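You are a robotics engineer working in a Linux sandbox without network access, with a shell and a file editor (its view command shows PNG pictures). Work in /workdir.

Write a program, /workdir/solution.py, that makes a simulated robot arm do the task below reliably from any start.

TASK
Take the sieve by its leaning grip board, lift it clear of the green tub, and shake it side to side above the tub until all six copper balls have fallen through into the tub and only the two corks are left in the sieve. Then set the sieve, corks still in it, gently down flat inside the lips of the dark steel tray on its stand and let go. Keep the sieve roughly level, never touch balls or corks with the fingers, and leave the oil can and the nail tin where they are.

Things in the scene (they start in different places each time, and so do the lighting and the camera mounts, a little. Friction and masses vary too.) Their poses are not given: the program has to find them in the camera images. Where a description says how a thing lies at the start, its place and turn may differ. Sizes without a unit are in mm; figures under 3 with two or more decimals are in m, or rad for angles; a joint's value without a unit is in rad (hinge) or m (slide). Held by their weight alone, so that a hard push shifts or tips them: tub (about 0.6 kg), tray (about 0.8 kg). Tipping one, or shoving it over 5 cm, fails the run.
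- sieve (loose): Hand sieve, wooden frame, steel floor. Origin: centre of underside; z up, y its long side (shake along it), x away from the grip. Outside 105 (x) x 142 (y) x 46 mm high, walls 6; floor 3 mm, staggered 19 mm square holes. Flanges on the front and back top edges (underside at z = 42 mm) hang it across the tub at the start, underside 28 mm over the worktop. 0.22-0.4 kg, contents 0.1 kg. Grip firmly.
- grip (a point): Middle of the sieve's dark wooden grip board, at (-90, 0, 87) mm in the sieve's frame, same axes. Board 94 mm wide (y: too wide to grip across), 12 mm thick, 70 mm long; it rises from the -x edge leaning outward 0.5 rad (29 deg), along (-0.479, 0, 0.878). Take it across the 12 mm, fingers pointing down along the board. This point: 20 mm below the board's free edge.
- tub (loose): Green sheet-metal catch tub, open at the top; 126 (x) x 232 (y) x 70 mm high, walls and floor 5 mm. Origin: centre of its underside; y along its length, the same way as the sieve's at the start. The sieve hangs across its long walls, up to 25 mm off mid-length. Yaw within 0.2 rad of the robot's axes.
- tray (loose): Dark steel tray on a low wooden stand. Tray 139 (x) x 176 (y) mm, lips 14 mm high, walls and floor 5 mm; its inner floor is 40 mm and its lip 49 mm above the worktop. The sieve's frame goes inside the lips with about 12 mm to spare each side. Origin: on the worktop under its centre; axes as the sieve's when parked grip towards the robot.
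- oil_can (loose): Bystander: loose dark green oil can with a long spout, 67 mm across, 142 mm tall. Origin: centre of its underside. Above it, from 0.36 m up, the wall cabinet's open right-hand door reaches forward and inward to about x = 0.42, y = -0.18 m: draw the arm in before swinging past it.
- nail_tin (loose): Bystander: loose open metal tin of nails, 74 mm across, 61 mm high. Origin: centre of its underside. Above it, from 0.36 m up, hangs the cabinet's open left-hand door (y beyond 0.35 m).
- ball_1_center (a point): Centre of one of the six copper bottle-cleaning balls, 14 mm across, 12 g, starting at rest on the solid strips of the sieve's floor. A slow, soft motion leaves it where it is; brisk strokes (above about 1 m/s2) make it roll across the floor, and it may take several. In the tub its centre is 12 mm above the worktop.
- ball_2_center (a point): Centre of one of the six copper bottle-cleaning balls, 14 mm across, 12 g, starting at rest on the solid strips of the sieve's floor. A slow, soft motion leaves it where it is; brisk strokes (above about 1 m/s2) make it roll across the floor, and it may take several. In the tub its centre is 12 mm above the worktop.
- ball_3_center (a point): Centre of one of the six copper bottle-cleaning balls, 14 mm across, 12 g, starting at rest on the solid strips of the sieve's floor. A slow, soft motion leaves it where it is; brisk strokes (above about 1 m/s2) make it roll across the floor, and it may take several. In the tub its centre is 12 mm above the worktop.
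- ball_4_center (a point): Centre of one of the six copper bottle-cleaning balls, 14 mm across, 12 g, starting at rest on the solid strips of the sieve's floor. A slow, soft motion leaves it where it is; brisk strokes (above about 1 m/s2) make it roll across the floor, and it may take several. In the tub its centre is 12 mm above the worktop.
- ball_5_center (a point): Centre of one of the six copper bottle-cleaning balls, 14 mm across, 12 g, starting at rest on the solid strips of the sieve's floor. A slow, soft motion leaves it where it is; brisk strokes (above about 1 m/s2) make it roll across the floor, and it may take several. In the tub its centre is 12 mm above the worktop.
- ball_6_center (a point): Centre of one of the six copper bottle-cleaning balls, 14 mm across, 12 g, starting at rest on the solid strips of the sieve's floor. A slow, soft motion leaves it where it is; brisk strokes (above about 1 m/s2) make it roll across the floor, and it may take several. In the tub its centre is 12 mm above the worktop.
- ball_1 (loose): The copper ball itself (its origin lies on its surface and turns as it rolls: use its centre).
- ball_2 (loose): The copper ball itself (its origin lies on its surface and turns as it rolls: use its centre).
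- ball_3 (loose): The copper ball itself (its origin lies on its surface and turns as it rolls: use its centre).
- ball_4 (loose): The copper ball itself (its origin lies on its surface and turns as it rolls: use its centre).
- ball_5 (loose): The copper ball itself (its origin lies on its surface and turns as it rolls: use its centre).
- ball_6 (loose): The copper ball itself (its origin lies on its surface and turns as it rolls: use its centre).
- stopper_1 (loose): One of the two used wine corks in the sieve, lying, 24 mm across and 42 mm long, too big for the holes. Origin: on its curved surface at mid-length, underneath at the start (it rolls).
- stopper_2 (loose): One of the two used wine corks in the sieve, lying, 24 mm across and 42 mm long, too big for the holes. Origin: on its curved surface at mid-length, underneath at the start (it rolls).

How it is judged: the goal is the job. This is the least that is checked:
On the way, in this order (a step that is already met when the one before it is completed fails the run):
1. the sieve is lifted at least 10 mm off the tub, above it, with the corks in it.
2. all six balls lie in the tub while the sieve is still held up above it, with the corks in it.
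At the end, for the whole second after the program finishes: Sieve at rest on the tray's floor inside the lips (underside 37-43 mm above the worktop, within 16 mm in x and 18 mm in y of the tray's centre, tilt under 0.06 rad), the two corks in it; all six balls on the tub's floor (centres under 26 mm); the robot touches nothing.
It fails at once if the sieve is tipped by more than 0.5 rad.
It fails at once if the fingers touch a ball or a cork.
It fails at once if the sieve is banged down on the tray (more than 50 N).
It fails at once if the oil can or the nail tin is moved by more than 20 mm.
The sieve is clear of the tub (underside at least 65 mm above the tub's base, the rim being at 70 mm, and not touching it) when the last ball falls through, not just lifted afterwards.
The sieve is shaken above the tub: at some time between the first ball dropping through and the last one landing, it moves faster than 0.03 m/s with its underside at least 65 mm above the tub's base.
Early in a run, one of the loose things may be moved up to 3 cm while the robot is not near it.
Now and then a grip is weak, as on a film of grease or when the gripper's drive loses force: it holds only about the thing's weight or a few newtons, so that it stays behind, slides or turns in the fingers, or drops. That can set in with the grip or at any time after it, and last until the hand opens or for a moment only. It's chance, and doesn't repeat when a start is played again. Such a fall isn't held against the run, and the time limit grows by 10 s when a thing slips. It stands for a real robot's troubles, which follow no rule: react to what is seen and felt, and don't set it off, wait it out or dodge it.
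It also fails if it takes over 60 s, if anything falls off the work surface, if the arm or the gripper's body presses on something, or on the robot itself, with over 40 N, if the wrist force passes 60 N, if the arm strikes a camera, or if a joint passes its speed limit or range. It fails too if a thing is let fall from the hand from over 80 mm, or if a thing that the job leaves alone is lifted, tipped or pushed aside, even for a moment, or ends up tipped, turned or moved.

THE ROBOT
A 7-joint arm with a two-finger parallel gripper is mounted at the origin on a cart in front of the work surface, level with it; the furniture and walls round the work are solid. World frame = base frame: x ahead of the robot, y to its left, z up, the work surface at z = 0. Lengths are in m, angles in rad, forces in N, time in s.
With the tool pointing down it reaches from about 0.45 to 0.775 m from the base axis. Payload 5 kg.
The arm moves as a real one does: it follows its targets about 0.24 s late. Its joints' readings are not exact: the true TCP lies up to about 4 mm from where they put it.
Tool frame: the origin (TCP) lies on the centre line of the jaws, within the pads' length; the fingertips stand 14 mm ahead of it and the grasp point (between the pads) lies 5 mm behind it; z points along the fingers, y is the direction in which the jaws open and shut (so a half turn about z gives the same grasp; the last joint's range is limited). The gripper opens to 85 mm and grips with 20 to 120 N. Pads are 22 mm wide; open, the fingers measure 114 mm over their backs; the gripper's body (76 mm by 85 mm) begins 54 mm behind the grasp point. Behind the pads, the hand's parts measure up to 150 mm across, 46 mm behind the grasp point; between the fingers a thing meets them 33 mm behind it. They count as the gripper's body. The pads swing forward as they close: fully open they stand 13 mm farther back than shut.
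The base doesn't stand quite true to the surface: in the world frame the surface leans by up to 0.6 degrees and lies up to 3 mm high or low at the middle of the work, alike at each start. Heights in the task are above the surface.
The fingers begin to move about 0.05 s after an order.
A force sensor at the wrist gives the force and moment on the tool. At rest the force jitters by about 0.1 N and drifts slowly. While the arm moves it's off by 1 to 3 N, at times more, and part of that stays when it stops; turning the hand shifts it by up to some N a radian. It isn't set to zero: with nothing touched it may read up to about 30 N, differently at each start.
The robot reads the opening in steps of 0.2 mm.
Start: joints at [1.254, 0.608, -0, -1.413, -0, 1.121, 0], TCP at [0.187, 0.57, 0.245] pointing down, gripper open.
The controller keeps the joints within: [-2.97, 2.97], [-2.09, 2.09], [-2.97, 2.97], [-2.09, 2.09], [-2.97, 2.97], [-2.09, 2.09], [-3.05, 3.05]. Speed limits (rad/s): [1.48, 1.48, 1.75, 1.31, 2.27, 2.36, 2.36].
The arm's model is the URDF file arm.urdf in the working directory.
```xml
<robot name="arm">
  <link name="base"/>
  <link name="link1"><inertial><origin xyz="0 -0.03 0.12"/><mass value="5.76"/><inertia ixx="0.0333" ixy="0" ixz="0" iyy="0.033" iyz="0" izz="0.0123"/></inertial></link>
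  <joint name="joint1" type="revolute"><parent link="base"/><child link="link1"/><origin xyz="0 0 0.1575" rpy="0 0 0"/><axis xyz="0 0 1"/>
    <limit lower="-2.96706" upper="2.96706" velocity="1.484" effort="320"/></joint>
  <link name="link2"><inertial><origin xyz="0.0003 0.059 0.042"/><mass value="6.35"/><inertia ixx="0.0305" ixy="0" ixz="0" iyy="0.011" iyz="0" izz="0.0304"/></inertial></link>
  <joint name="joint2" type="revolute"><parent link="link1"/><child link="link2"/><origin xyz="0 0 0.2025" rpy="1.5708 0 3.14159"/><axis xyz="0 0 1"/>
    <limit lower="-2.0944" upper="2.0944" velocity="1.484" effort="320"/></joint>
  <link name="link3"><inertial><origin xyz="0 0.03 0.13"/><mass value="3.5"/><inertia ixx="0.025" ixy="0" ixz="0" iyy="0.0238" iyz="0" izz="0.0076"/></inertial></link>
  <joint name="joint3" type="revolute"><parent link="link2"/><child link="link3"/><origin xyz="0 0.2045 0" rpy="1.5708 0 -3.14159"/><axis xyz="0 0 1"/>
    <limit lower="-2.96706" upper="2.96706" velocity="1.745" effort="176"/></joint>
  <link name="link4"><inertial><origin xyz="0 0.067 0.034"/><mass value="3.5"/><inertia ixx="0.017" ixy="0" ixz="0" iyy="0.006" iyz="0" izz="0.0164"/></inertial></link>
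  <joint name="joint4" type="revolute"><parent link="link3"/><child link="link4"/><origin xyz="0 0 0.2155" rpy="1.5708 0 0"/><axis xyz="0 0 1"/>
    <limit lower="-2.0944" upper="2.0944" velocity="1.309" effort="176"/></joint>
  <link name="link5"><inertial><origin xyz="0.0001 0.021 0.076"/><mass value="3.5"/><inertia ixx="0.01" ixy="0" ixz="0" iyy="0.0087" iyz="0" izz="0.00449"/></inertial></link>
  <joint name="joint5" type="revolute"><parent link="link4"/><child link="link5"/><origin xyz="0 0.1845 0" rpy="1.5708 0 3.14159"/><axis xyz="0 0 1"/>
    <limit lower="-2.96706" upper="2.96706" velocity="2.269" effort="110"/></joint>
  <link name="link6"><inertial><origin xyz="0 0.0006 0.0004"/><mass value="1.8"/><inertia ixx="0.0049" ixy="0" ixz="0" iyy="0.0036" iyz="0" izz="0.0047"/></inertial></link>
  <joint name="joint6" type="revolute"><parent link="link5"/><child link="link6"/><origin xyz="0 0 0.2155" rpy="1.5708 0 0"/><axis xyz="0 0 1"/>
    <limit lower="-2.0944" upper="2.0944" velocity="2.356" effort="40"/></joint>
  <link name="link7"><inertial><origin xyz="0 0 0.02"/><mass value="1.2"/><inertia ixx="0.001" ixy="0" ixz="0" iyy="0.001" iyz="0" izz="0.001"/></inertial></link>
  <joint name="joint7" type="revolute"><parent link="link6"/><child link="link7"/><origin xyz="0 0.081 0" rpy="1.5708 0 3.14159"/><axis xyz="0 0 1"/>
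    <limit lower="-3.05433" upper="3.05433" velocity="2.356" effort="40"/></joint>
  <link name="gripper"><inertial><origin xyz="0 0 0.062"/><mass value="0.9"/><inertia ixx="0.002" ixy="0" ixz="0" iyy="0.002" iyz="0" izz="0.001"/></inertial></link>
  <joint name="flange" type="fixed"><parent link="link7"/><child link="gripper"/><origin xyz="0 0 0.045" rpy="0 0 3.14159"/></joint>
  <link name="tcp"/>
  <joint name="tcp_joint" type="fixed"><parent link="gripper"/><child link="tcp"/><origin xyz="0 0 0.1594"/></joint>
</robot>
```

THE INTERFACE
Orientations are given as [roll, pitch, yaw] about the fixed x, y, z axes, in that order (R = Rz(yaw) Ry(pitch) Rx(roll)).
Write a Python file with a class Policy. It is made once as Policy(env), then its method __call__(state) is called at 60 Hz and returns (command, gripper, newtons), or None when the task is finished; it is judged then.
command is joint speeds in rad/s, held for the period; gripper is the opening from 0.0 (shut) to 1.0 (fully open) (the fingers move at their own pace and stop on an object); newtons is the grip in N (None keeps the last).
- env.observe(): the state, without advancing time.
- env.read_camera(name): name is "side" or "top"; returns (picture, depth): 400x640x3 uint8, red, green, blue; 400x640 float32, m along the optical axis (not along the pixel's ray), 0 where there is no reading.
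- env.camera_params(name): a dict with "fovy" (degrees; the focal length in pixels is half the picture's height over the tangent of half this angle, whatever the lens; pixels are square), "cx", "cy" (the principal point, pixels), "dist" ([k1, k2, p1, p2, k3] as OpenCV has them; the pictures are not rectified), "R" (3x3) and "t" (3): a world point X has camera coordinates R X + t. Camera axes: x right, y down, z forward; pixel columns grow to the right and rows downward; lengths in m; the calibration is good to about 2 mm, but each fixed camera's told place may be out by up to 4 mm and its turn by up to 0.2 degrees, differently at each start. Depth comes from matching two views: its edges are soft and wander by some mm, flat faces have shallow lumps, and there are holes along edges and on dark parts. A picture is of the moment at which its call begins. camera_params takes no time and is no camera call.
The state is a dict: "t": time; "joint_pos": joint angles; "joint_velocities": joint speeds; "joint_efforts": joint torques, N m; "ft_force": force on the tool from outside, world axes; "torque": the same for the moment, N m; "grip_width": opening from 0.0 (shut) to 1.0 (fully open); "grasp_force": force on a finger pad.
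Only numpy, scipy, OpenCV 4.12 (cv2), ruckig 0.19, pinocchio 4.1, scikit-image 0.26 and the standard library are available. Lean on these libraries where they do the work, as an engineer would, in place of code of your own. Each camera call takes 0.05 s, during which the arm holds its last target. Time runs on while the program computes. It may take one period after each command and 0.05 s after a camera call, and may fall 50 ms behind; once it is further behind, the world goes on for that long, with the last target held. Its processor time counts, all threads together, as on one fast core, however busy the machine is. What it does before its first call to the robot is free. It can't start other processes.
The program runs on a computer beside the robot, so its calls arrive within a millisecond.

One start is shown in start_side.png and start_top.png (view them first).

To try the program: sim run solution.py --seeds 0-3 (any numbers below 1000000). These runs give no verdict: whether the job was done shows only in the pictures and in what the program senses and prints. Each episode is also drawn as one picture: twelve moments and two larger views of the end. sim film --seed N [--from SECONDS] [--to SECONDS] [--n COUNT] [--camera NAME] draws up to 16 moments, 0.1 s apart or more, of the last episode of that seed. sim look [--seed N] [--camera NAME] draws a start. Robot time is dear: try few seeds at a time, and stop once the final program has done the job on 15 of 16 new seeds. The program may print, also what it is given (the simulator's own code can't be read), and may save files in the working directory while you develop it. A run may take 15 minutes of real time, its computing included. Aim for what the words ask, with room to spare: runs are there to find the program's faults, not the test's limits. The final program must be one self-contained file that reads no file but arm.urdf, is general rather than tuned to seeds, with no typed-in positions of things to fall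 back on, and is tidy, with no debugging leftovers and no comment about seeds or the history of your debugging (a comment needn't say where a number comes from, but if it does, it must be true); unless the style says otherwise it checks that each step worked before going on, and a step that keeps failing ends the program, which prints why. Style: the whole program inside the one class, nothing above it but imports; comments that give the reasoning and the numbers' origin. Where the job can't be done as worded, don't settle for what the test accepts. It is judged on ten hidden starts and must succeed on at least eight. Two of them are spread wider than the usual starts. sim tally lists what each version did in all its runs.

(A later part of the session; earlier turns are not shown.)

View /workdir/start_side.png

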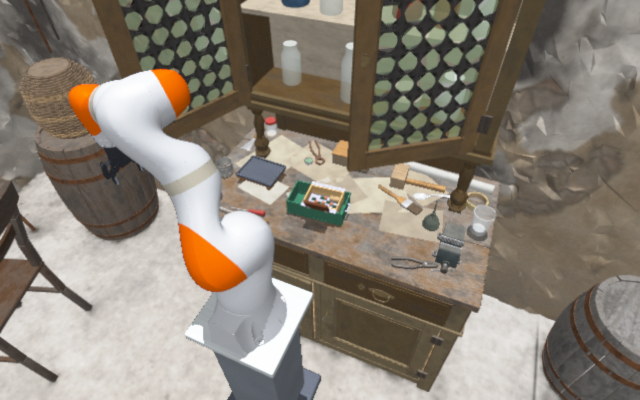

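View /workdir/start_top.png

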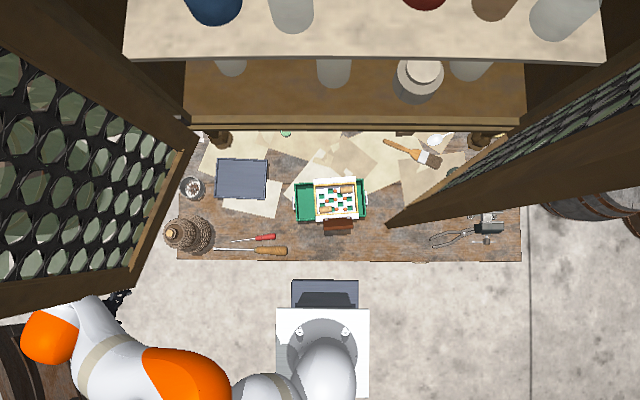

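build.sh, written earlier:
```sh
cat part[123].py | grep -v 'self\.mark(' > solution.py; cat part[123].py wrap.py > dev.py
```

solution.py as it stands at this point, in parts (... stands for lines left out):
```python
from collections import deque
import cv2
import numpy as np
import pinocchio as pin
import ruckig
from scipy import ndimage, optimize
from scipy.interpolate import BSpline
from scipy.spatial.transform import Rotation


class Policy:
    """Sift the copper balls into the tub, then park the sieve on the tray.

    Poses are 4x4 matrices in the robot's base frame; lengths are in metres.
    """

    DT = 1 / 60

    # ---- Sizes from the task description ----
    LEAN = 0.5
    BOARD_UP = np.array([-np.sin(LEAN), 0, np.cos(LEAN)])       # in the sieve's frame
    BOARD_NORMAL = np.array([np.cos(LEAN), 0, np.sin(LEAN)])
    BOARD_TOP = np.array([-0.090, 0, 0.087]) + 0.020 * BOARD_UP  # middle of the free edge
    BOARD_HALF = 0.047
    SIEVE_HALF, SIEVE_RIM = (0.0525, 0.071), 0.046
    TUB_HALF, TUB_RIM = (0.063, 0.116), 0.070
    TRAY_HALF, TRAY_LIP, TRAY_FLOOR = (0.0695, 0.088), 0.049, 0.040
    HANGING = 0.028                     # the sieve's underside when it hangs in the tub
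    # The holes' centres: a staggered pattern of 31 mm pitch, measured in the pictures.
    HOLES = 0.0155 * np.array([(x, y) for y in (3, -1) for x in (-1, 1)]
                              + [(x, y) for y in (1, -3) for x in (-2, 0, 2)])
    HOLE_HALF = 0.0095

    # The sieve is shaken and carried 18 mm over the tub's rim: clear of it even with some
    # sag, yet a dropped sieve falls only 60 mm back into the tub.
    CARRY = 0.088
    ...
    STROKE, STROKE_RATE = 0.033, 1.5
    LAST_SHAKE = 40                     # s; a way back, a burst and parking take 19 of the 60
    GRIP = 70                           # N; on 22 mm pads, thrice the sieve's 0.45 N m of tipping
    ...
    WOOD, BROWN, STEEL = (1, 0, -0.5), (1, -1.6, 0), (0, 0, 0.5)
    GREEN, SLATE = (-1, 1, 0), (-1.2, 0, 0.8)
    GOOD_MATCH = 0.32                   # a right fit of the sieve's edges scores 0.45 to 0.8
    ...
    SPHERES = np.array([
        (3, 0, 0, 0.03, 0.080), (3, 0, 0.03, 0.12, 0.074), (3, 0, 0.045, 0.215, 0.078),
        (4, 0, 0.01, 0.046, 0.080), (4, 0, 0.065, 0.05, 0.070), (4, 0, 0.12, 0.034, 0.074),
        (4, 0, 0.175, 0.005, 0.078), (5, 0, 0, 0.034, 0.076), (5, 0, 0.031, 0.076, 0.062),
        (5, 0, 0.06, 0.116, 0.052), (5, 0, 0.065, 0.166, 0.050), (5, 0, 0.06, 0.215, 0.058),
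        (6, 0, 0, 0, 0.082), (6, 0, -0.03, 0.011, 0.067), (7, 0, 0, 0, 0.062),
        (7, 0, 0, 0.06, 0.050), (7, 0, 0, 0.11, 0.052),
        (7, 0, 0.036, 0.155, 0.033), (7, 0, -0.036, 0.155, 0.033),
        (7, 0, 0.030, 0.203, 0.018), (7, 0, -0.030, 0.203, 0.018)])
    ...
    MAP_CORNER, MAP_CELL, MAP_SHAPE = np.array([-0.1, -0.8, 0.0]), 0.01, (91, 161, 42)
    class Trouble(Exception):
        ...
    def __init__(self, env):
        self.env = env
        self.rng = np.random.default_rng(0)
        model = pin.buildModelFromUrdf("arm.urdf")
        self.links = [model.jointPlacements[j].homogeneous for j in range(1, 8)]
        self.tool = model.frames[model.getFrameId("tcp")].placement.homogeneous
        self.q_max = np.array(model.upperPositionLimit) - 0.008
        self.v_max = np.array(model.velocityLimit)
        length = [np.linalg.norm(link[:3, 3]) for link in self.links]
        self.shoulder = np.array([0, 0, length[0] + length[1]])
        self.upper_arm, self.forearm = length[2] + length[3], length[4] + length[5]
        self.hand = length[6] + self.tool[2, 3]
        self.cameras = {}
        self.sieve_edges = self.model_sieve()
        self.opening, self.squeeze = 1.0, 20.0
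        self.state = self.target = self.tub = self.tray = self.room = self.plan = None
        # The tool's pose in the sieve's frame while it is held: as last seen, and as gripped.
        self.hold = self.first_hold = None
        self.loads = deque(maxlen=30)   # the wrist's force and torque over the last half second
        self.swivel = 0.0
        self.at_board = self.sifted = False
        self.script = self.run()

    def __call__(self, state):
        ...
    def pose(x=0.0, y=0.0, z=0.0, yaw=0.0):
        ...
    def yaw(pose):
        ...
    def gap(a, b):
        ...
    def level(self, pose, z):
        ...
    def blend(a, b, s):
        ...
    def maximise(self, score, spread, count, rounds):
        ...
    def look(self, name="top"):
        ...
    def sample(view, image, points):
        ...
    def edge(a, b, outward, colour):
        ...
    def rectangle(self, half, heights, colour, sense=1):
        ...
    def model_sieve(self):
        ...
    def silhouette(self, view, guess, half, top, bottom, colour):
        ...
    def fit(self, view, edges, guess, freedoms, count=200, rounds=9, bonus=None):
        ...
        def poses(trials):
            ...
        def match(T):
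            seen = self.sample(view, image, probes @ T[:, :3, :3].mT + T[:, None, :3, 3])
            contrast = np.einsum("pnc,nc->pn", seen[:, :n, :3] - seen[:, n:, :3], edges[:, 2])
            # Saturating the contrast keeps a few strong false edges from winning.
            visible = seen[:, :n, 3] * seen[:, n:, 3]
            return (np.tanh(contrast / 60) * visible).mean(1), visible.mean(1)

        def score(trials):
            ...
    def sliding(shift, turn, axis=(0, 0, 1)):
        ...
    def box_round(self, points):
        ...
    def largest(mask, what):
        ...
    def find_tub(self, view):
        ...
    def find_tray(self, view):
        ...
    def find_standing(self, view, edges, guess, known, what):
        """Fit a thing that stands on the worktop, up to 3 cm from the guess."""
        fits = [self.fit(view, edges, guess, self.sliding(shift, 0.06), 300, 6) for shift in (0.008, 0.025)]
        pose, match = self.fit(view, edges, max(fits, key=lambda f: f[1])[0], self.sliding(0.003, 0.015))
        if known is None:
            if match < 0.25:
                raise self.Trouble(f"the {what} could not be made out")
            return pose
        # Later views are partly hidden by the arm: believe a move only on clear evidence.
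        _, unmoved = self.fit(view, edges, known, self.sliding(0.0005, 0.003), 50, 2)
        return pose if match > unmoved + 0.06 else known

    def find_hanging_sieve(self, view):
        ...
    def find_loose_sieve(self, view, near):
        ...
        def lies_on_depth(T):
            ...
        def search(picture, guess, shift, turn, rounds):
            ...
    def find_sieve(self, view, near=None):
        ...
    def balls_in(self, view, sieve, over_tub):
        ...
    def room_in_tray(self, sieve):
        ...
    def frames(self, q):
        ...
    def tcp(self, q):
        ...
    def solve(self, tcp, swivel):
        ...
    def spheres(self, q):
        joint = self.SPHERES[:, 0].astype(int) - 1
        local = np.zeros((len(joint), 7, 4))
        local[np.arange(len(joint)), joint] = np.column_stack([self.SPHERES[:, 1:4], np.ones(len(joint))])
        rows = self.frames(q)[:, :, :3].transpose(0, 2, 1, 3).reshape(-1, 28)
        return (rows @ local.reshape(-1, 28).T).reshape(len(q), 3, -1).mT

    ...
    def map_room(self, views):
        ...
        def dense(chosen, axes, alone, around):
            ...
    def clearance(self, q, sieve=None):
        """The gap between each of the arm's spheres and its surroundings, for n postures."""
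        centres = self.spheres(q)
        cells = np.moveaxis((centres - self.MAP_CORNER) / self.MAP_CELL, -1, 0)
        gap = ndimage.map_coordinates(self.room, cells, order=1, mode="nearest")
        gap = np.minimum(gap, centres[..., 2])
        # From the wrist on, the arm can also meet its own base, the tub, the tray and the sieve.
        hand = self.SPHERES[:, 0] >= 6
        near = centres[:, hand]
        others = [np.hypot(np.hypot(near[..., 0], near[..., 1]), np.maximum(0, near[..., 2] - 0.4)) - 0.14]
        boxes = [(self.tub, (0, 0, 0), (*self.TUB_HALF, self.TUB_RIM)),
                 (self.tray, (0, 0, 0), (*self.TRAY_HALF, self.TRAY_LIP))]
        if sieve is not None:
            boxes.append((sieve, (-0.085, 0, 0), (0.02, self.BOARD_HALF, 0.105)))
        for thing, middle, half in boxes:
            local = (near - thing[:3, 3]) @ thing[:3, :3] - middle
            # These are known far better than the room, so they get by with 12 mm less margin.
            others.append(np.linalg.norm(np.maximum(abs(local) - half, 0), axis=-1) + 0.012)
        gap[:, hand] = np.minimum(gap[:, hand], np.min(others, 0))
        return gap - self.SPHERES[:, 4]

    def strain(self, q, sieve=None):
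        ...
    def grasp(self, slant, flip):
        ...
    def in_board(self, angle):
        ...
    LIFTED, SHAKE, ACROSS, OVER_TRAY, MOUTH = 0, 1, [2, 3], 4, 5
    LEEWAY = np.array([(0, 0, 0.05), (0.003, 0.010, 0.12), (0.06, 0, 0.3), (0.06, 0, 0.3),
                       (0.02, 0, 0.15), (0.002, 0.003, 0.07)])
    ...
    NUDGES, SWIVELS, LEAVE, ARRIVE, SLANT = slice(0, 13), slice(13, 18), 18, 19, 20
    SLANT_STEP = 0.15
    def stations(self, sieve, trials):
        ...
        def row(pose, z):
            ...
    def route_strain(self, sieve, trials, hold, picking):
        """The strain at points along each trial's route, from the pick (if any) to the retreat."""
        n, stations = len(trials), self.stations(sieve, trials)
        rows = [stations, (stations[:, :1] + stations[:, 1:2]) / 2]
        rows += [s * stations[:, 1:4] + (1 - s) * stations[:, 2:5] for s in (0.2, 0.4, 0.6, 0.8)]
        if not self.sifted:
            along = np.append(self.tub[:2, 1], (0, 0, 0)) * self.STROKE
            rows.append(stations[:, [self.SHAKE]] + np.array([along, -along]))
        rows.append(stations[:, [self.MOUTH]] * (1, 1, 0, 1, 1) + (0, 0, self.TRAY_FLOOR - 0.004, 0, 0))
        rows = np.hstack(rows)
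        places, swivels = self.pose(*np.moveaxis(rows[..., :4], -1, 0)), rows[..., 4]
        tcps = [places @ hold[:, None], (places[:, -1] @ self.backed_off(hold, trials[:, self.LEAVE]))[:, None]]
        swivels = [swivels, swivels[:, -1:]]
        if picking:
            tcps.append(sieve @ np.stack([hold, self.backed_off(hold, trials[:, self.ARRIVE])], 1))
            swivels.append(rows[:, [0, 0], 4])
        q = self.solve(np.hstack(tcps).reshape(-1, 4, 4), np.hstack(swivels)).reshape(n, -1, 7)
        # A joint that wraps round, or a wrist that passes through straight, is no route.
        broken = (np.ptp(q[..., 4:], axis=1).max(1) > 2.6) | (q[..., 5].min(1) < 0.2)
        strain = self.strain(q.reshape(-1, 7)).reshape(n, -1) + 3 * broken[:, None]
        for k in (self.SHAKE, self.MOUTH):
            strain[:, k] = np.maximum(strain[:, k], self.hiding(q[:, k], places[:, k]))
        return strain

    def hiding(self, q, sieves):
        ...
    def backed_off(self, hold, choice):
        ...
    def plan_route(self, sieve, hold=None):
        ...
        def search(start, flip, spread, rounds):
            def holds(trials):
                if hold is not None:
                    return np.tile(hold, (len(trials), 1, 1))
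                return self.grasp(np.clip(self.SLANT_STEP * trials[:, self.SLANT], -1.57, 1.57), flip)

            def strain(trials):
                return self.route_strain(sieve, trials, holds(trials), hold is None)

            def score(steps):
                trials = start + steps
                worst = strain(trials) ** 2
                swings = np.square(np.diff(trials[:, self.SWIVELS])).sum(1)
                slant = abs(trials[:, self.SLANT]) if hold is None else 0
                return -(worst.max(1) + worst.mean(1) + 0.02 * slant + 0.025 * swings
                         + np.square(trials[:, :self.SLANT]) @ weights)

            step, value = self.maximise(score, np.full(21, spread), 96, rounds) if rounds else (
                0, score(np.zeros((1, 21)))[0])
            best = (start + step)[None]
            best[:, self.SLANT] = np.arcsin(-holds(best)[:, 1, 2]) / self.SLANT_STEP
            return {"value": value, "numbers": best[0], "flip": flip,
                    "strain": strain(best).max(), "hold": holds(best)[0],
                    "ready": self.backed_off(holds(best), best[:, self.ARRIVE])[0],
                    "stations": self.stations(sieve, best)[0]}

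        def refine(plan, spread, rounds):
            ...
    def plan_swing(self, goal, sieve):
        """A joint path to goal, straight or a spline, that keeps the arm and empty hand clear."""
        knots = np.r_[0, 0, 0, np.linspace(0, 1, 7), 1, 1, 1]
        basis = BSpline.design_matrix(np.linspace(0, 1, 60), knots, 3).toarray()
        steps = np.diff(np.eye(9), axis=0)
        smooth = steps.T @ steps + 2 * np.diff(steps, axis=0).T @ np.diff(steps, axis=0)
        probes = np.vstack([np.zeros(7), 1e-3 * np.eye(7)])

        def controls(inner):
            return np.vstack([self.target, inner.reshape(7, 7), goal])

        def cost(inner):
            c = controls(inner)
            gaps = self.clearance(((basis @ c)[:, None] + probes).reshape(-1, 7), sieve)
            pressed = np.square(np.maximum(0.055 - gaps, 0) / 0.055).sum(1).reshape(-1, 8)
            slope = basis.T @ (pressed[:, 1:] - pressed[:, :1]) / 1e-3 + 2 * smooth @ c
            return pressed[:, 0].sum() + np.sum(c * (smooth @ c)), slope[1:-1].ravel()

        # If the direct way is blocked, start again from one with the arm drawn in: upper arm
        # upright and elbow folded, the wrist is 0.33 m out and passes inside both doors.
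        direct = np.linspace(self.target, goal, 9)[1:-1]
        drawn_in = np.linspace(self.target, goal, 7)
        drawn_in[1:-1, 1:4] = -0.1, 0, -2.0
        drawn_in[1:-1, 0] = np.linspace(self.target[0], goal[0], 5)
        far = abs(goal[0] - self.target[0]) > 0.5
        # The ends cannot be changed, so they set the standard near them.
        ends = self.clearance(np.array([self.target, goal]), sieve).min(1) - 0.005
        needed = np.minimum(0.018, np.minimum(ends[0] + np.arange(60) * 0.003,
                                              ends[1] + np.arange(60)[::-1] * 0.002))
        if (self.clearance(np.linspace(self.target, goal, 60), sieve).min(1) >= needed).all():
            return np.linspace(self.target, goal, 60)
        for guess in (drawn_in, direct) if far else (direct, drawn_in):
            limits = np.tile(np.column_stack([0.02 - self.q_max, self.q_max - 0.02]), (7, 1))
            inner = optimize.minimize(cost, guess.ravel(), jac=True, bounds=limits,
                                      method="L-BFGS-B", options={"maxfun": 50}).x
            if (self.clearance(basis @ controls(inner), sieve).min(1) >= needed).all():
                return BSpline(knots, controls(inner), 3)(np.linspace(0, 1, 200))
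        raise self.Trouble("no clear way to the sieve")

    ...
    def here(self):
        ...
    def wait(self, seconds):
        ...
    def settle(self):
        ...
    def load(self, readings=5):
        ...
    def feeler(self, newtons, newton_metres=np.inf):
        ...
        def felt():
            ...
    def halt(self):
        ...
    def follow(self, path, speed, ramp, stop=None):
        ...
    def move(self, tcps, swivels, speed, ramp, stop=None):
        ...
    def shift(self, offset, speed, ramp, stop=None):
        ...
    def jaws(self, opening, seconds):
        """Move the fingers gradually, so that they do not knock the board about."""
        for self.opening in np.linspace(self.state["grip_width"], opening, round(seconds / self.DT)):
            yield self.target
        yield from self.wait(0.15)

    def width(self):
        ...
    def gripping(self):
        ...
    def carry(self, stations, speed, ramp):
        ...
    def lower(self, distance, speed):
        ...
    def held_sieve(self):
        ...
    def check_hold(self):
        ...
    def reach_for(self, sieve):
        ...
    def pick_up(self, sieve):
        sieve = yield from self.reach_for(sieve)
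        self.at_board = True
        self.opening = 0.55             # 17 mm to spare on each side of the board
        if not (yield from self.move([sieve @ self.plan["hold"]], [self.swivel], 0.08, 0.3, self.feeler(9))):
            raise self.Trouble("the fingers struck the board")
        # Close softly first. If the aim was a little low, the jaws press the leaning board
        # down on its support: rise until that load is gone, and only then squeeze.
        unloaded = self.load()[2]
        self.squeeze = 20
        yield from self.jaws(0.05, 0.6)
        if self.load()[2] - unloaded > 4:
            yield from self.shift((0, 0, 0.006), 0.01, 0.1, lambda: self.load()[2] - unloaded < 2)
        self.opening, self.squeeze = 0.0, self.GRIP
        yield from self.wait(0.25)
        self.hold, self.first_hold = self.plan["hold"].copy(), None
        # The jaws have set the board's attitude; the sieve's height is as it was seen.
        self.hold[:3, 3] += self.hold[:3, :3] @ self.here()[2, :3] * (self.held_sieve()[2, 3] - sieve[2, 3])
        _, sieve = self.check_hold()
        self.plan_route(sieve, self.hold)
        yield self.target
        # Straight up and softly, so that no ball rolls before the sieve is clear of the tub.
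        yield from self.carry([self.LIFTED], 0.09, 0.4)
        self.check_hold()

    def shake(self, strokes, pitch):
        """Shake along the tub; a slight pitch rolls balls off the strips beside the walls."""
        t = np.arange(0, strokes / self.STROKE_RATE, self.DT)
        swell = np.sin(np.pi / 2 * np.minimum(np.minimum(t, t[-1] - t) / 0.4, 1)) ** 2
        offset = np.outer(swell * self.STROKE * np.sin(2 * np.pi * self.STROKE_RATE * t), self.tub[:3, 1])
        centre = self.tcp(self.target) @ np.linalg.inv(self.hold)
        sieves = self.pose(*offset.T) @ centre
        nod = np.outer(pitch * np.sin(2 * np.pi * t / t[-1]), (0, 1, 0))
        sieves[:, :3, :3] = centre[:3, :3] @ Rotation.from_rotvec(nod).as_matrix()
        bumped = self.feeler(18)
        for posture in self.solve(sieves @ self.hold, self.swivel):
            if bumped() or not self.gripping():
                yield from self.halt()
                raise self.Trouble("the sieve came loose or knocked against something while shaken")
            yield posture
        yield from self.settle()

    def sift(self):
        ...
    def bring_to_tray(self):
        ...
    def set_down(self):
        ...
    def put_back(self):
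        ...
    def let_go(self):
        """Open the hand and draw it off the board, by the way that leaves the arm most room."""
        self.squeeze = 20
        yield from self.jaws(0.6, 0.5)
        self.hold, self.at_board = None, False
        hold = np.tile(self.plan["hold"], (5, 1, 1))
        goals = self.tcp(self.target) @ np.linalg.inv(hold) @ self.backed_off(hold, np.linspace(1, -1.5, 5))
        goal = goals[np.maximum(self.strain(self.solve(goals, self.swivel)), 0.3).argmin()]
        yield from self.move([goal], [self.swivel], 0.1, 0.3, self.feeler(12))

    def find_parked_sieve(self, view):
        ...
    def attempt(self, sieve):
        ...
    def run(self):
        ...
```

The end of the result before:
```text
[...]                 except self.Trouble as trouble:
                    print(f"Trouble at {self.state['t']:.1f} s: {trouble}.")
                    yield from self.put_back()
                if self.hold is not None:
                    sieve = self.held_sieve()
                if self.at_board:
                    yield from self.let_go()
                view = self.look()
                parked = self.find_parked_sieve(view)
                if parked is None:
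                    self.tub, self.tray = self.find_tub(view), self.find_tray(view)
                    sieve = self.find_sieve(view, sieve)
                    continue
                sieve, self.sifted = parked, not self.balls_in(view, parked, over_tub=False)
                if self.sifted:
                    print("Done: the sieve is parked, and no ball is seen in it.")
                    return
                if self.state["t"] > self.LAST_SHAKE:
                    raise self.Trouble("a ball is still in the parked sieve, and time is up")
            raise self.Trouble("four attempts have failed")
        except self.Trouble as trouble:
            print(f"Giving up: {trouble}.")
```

```bash
cd /workdir; python3 - <<'E'
def rep(f,pairs):
    s=open(f).read()
    for a,b in pairs:
        assert a in s,a
        s=s.replace(a,b)
    open(f,'w').write(s)
rep('part1.py',[
("""        fits = [self.fit(view, edges, guess, self.sliding(shift, 0.06), 300, 6) for shift in (0.008, 0.025)]
        pose, match = self.fit(view, edges, max(fits, key=lambda f: f[1])[0], self.sliding(0.003, 0.015))
""","""        rough, _ = max((self.fit(view, edges, guess, self.sliding(shift, 0.06), 300, 6)
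                        for shift in (0.008, 0.025)), key=lambda found: found[1])
        pose, match = self.fit(view, edges, rough, self.sliding(0.003, 0.015))
"""),
("deque(maxlen=30)   # the wrist's force and torque over the last half second","deque(maxlen=15)   # the wrist's force and torque over the last quarter second"),
("""            # Saturating the contrast keeps a few strong false edges from winning.
            visible = seen[:, :n, 3] * seen[:, n:, 3]
""","""            visible = seen[:, :n, 3] * seen[:, n:, 3]
            # Saturating the contrast keeps a few strong false edges from winning.
"""),
("    # ---- Sizes from the task description ----","    # Sizes from the task description."),
("""    # The holes' centres""","""
    # The holes' centres"""),
("""    Poses are 4x4""","""    The top camera gives the poses, by fitting edges of known height; both cameras' depth
    gives a map of the doors and the clutter. One grasp and route are planned for the whole
    job, each step is checked by sight or feel, and a sieve that slips is put down and retaken.

    Poses are 4x4"""),
])
rep('part2.py',[
("""        joint = self.SPHERES[:, 0].astype(int) - 1
        local = np.zeros((len(joint), 7, 4))
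        local[np.arange(len(joint)), joint] = np.column_stack([self.SPHERES[:, 1:4], np.ones(len(joint))])
""","""        \"\"\"The centres of the arm's spheres, (n, spheres, 3), in one matrix product for speed.\"\"\"
        joint = self.SPHERES[:, 0].astype(int) - 1
        local = np.zeros((len(joint), 7, 4))
        local[np.arange(len(joint)), joint] = np.insert(self.SPHERES[:, 1:4], 3, 1, axis=1)
"""),
("""        others = [np.hypot(np.hypot(near[..., 0], near[..., 1]), np.maximum(0, near[..., 2] - 0.4)) - 0.14]
""","""        out, up = np.hypot(near[..., 0], near[..., 1]), np.maximum(0, near[..., 2] - 0.4)
        others = [np.hypot(out, up) - 0.14]
"""),
("""        tcps = [places @ hold[:, None], (places[:, -1] @ self.backed_off(hold, trials[:, self.LEAVE]))[:, None]]
""","""        retreat = places[:, -1] @ self.backed_off(hold, trials[:, self.LEAVE])
        tcps = [places @ hold[:, None], retreat[:, None]]
"""),
("""            step, value = self.maximise(score, np.full(21, spread), 96, rounds) if rounds else (
                0, score(np.zeros((1, 21)))[0])
""","""            if rounds:
                step, value = self.maximise(score, np.full(len(start), spread), 96, rounds)
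            else:
                step, value = 0, score(np.zeros((1, len(start))))[0]
"""),
("""        # If the direct way is blocked, start again from one with the arm drawn in: upper arm
        # upright and elbow folded, the wrist is 0.33 m out and passes inside both doors.
""","""        # The search starts from the direct way, or from one with the arm drawn in: upper arm
        # upright and elbow folded, the wrist is 0.33 m out and passes inside both doors.
"""),
("seeds","starts"),
])
rep('part3.py',[
("""        for self.opening in np.linspace(self.state["grip_width"], opening, round(seconds / self.DT)):
""","""        for step in np.linspace(self.state["grip_width"], opening, round(seconds / self.DT)):
            self.opening = step
"""),
("""        if not (yield from self.move([sieve @ self.plan["hold"]], [self.swivel], 0.08, 0.3, self.feeler(9))):
""","""        grasp = sieve @ self.plan["hold"]
        if not (yield from self.move([grasp], [self.swivel], 0.08, 0.3, self.feeler(9))):
"""),
("""        self.hold[:3, 3] += self.hold[:3, :3] @ self.here()[2, :3] * (self.held_sieve()[2, 3] - sieve[2, 3])
        _, sieve = self.check_hold()
""","""        raised = self.pose(z=sieve[2, 3] - self.held_sieve()[2, 3]) @ self.held_sieve()
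        self.hold = np.linalg.inv(raised) @ self.here()
        view, sieve = self.check_hold()
        self.tub = self.find_tub(view)  # closing may have nudged it
"""),
("self.plan[\"hold\"].copy(), None","self.plan[\"hold\"], None"),
("raised","seen"),
("""        offset = np.outer(swell * self.STROKE * np.sin(2 * np.pi * self.STROKE_RATE * t), self.tub[:3, 1])
""","""        stroke = swell * self.STROKE * np.sin(2 * np.pi * self.STROKE_RATE * t)
"""),
("sieves = self.pose(*offset.T) @ centre","sieves = self.pose(*np.outer(self.tub[:3, 1], stroke)) @ centre"),
("""        goals = self.tcp(self.target) @ np.linalg.inv(hold) @ self.backed_off(hold, np.linspace(1, -1.5, 5))
""","""        ways = np.linalg.inv(hold) @ self.backed_off(hold, np.linspace(1, -1.5, 5))
        goals = self.tcp(self.target) @ ways
"""),
])
E
sh build.sh; grep -n -i -E "seed|dbg|mark" solution.py; sim run solution.py --seeds 1000-1007 | tee r1.txt
cat > fin.py <<'E'
import sys,re,cv2,numpy as np
ims=[]
for f in re.findall(r'/workdir/pics/\S+png',open(sys.argv[1]).read()):
    im=cv2.imread(f)[675+165:675+275,165:415]; im=cv2.resize(np.clip(im*1.5,0,255).astype(np.uint8),None,fx=3.8,fy=3.8,interpolation=cv2.INTER_CUBIC); cv2.putText(im,f[-8:-4],(5,20),0,.7,(0,0,255),2); ims.append(im)
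cv2.imwrite('z1.png',np.vstack([np.hstack(ims[i:i+2]) for i in range(0,len(ims),2)]))
E
python3 fin.py r1.txt
```

View /workdir/z1.png

```text
seed 1000: ran (29.86 s, 2.39 s of it while the program computed)
  peaks (forces smoothed over 0.04 s; joint_speed as a share of its limit): {'wrist_N': 6.46, 'joint_speed': 0.7}
  printed:
    Done: the sieve is parked, and no ball is seen in it.
seed 1001: ran (29.37 s, 1.91 s of it while the program computed)
  peaks (forces smoothed over 0.04 s; joint_speed as a share of its limit): {'wrist_N': 5.58, 'joint_speed': 0.7}
  printed:
    Done: the sieve is parked, and no ball is seen in it.
seed 1002: ran (30.84 s, 3.17 s of it while the program computed)
  peaks (forces smoothed over 0.04 s; joint_speed as a share of its limit): {'wrist_N': 6.57, 'joint_speed': 0.7}
  printed:
    Done: the sieve is parked, and no ball is seen in it.
seed 1003: ran (29.59 s, 3.21 s of it while the program computed)
  peaks (forces smoothed over 0.04 s; joint_speed as a share of its limit): {'wrist_N': 5.2, 'joint_speed': 0.7}
  printed:
    Done: the sieve is parked, and no ball is seen in it.
seed 1004: ran (29.52 s, 2.17 s of it while the program computed)
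  peaks (forces smoothed over 0.04 s; joint_speed as a share of its limit): {'wrist_N': 5.2, 'joint_speed': 0.7}
  printed:
    Done: the sieve is parked, and no ball is seen in it.
seed 1005: ran (29.18 s, 2.32 s of it while the program computed)
  peaks (forces smoothed over 0.04 s; joint_speed as a share of its limit): {'wrist_N': 6.37, 'joint_speed': 0.7}
  printed:
    Done: the sieve is parked, and no ball is seen in it.
seed 1006: ran (29.84 s, 2.16 s of it while the program computed)
  peaks (forces smoothed over 0.04 s; joint_speed as a share of its limit): {'wrist_N': 9.7, 'joint_speed': 0.7}
  printed:
    Done: the sieve is parked, and no ball is seen in it.
seed 1007: ran (29.39 s, 2.11 s of it while the program computed)
  peaks (forces smoothed over 0.04 s; joint_speed as a share of its limit): {'wrist_N': 9.78, 'joint_speed': 0.7}
  printed:
    Done: the sieve is parked, and no ball is seen in it.
seed 1000 drawn, picture: /workdir/pics/film_63_1000.png
seed 1001 drawn, picture: /workdir/pics/film_63_1001.png
seed 1002 drawn, picture: /workdir/pics/film_63_1002.png
seed 1003 drawn, picture: /workdir/pics/film_63_1003.png
seed 1004 drawn, picture: /workdir/pics/film_63_1004.png
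seed 1005 drawn, picture: /workdir/pics/film_63_1005.png
seed 1006 drawn, picture: /workdir/pics/film_63_1006.png
seed 1007 drawn, picture: /workdir/pics/film_63_1007.png
8 run
```

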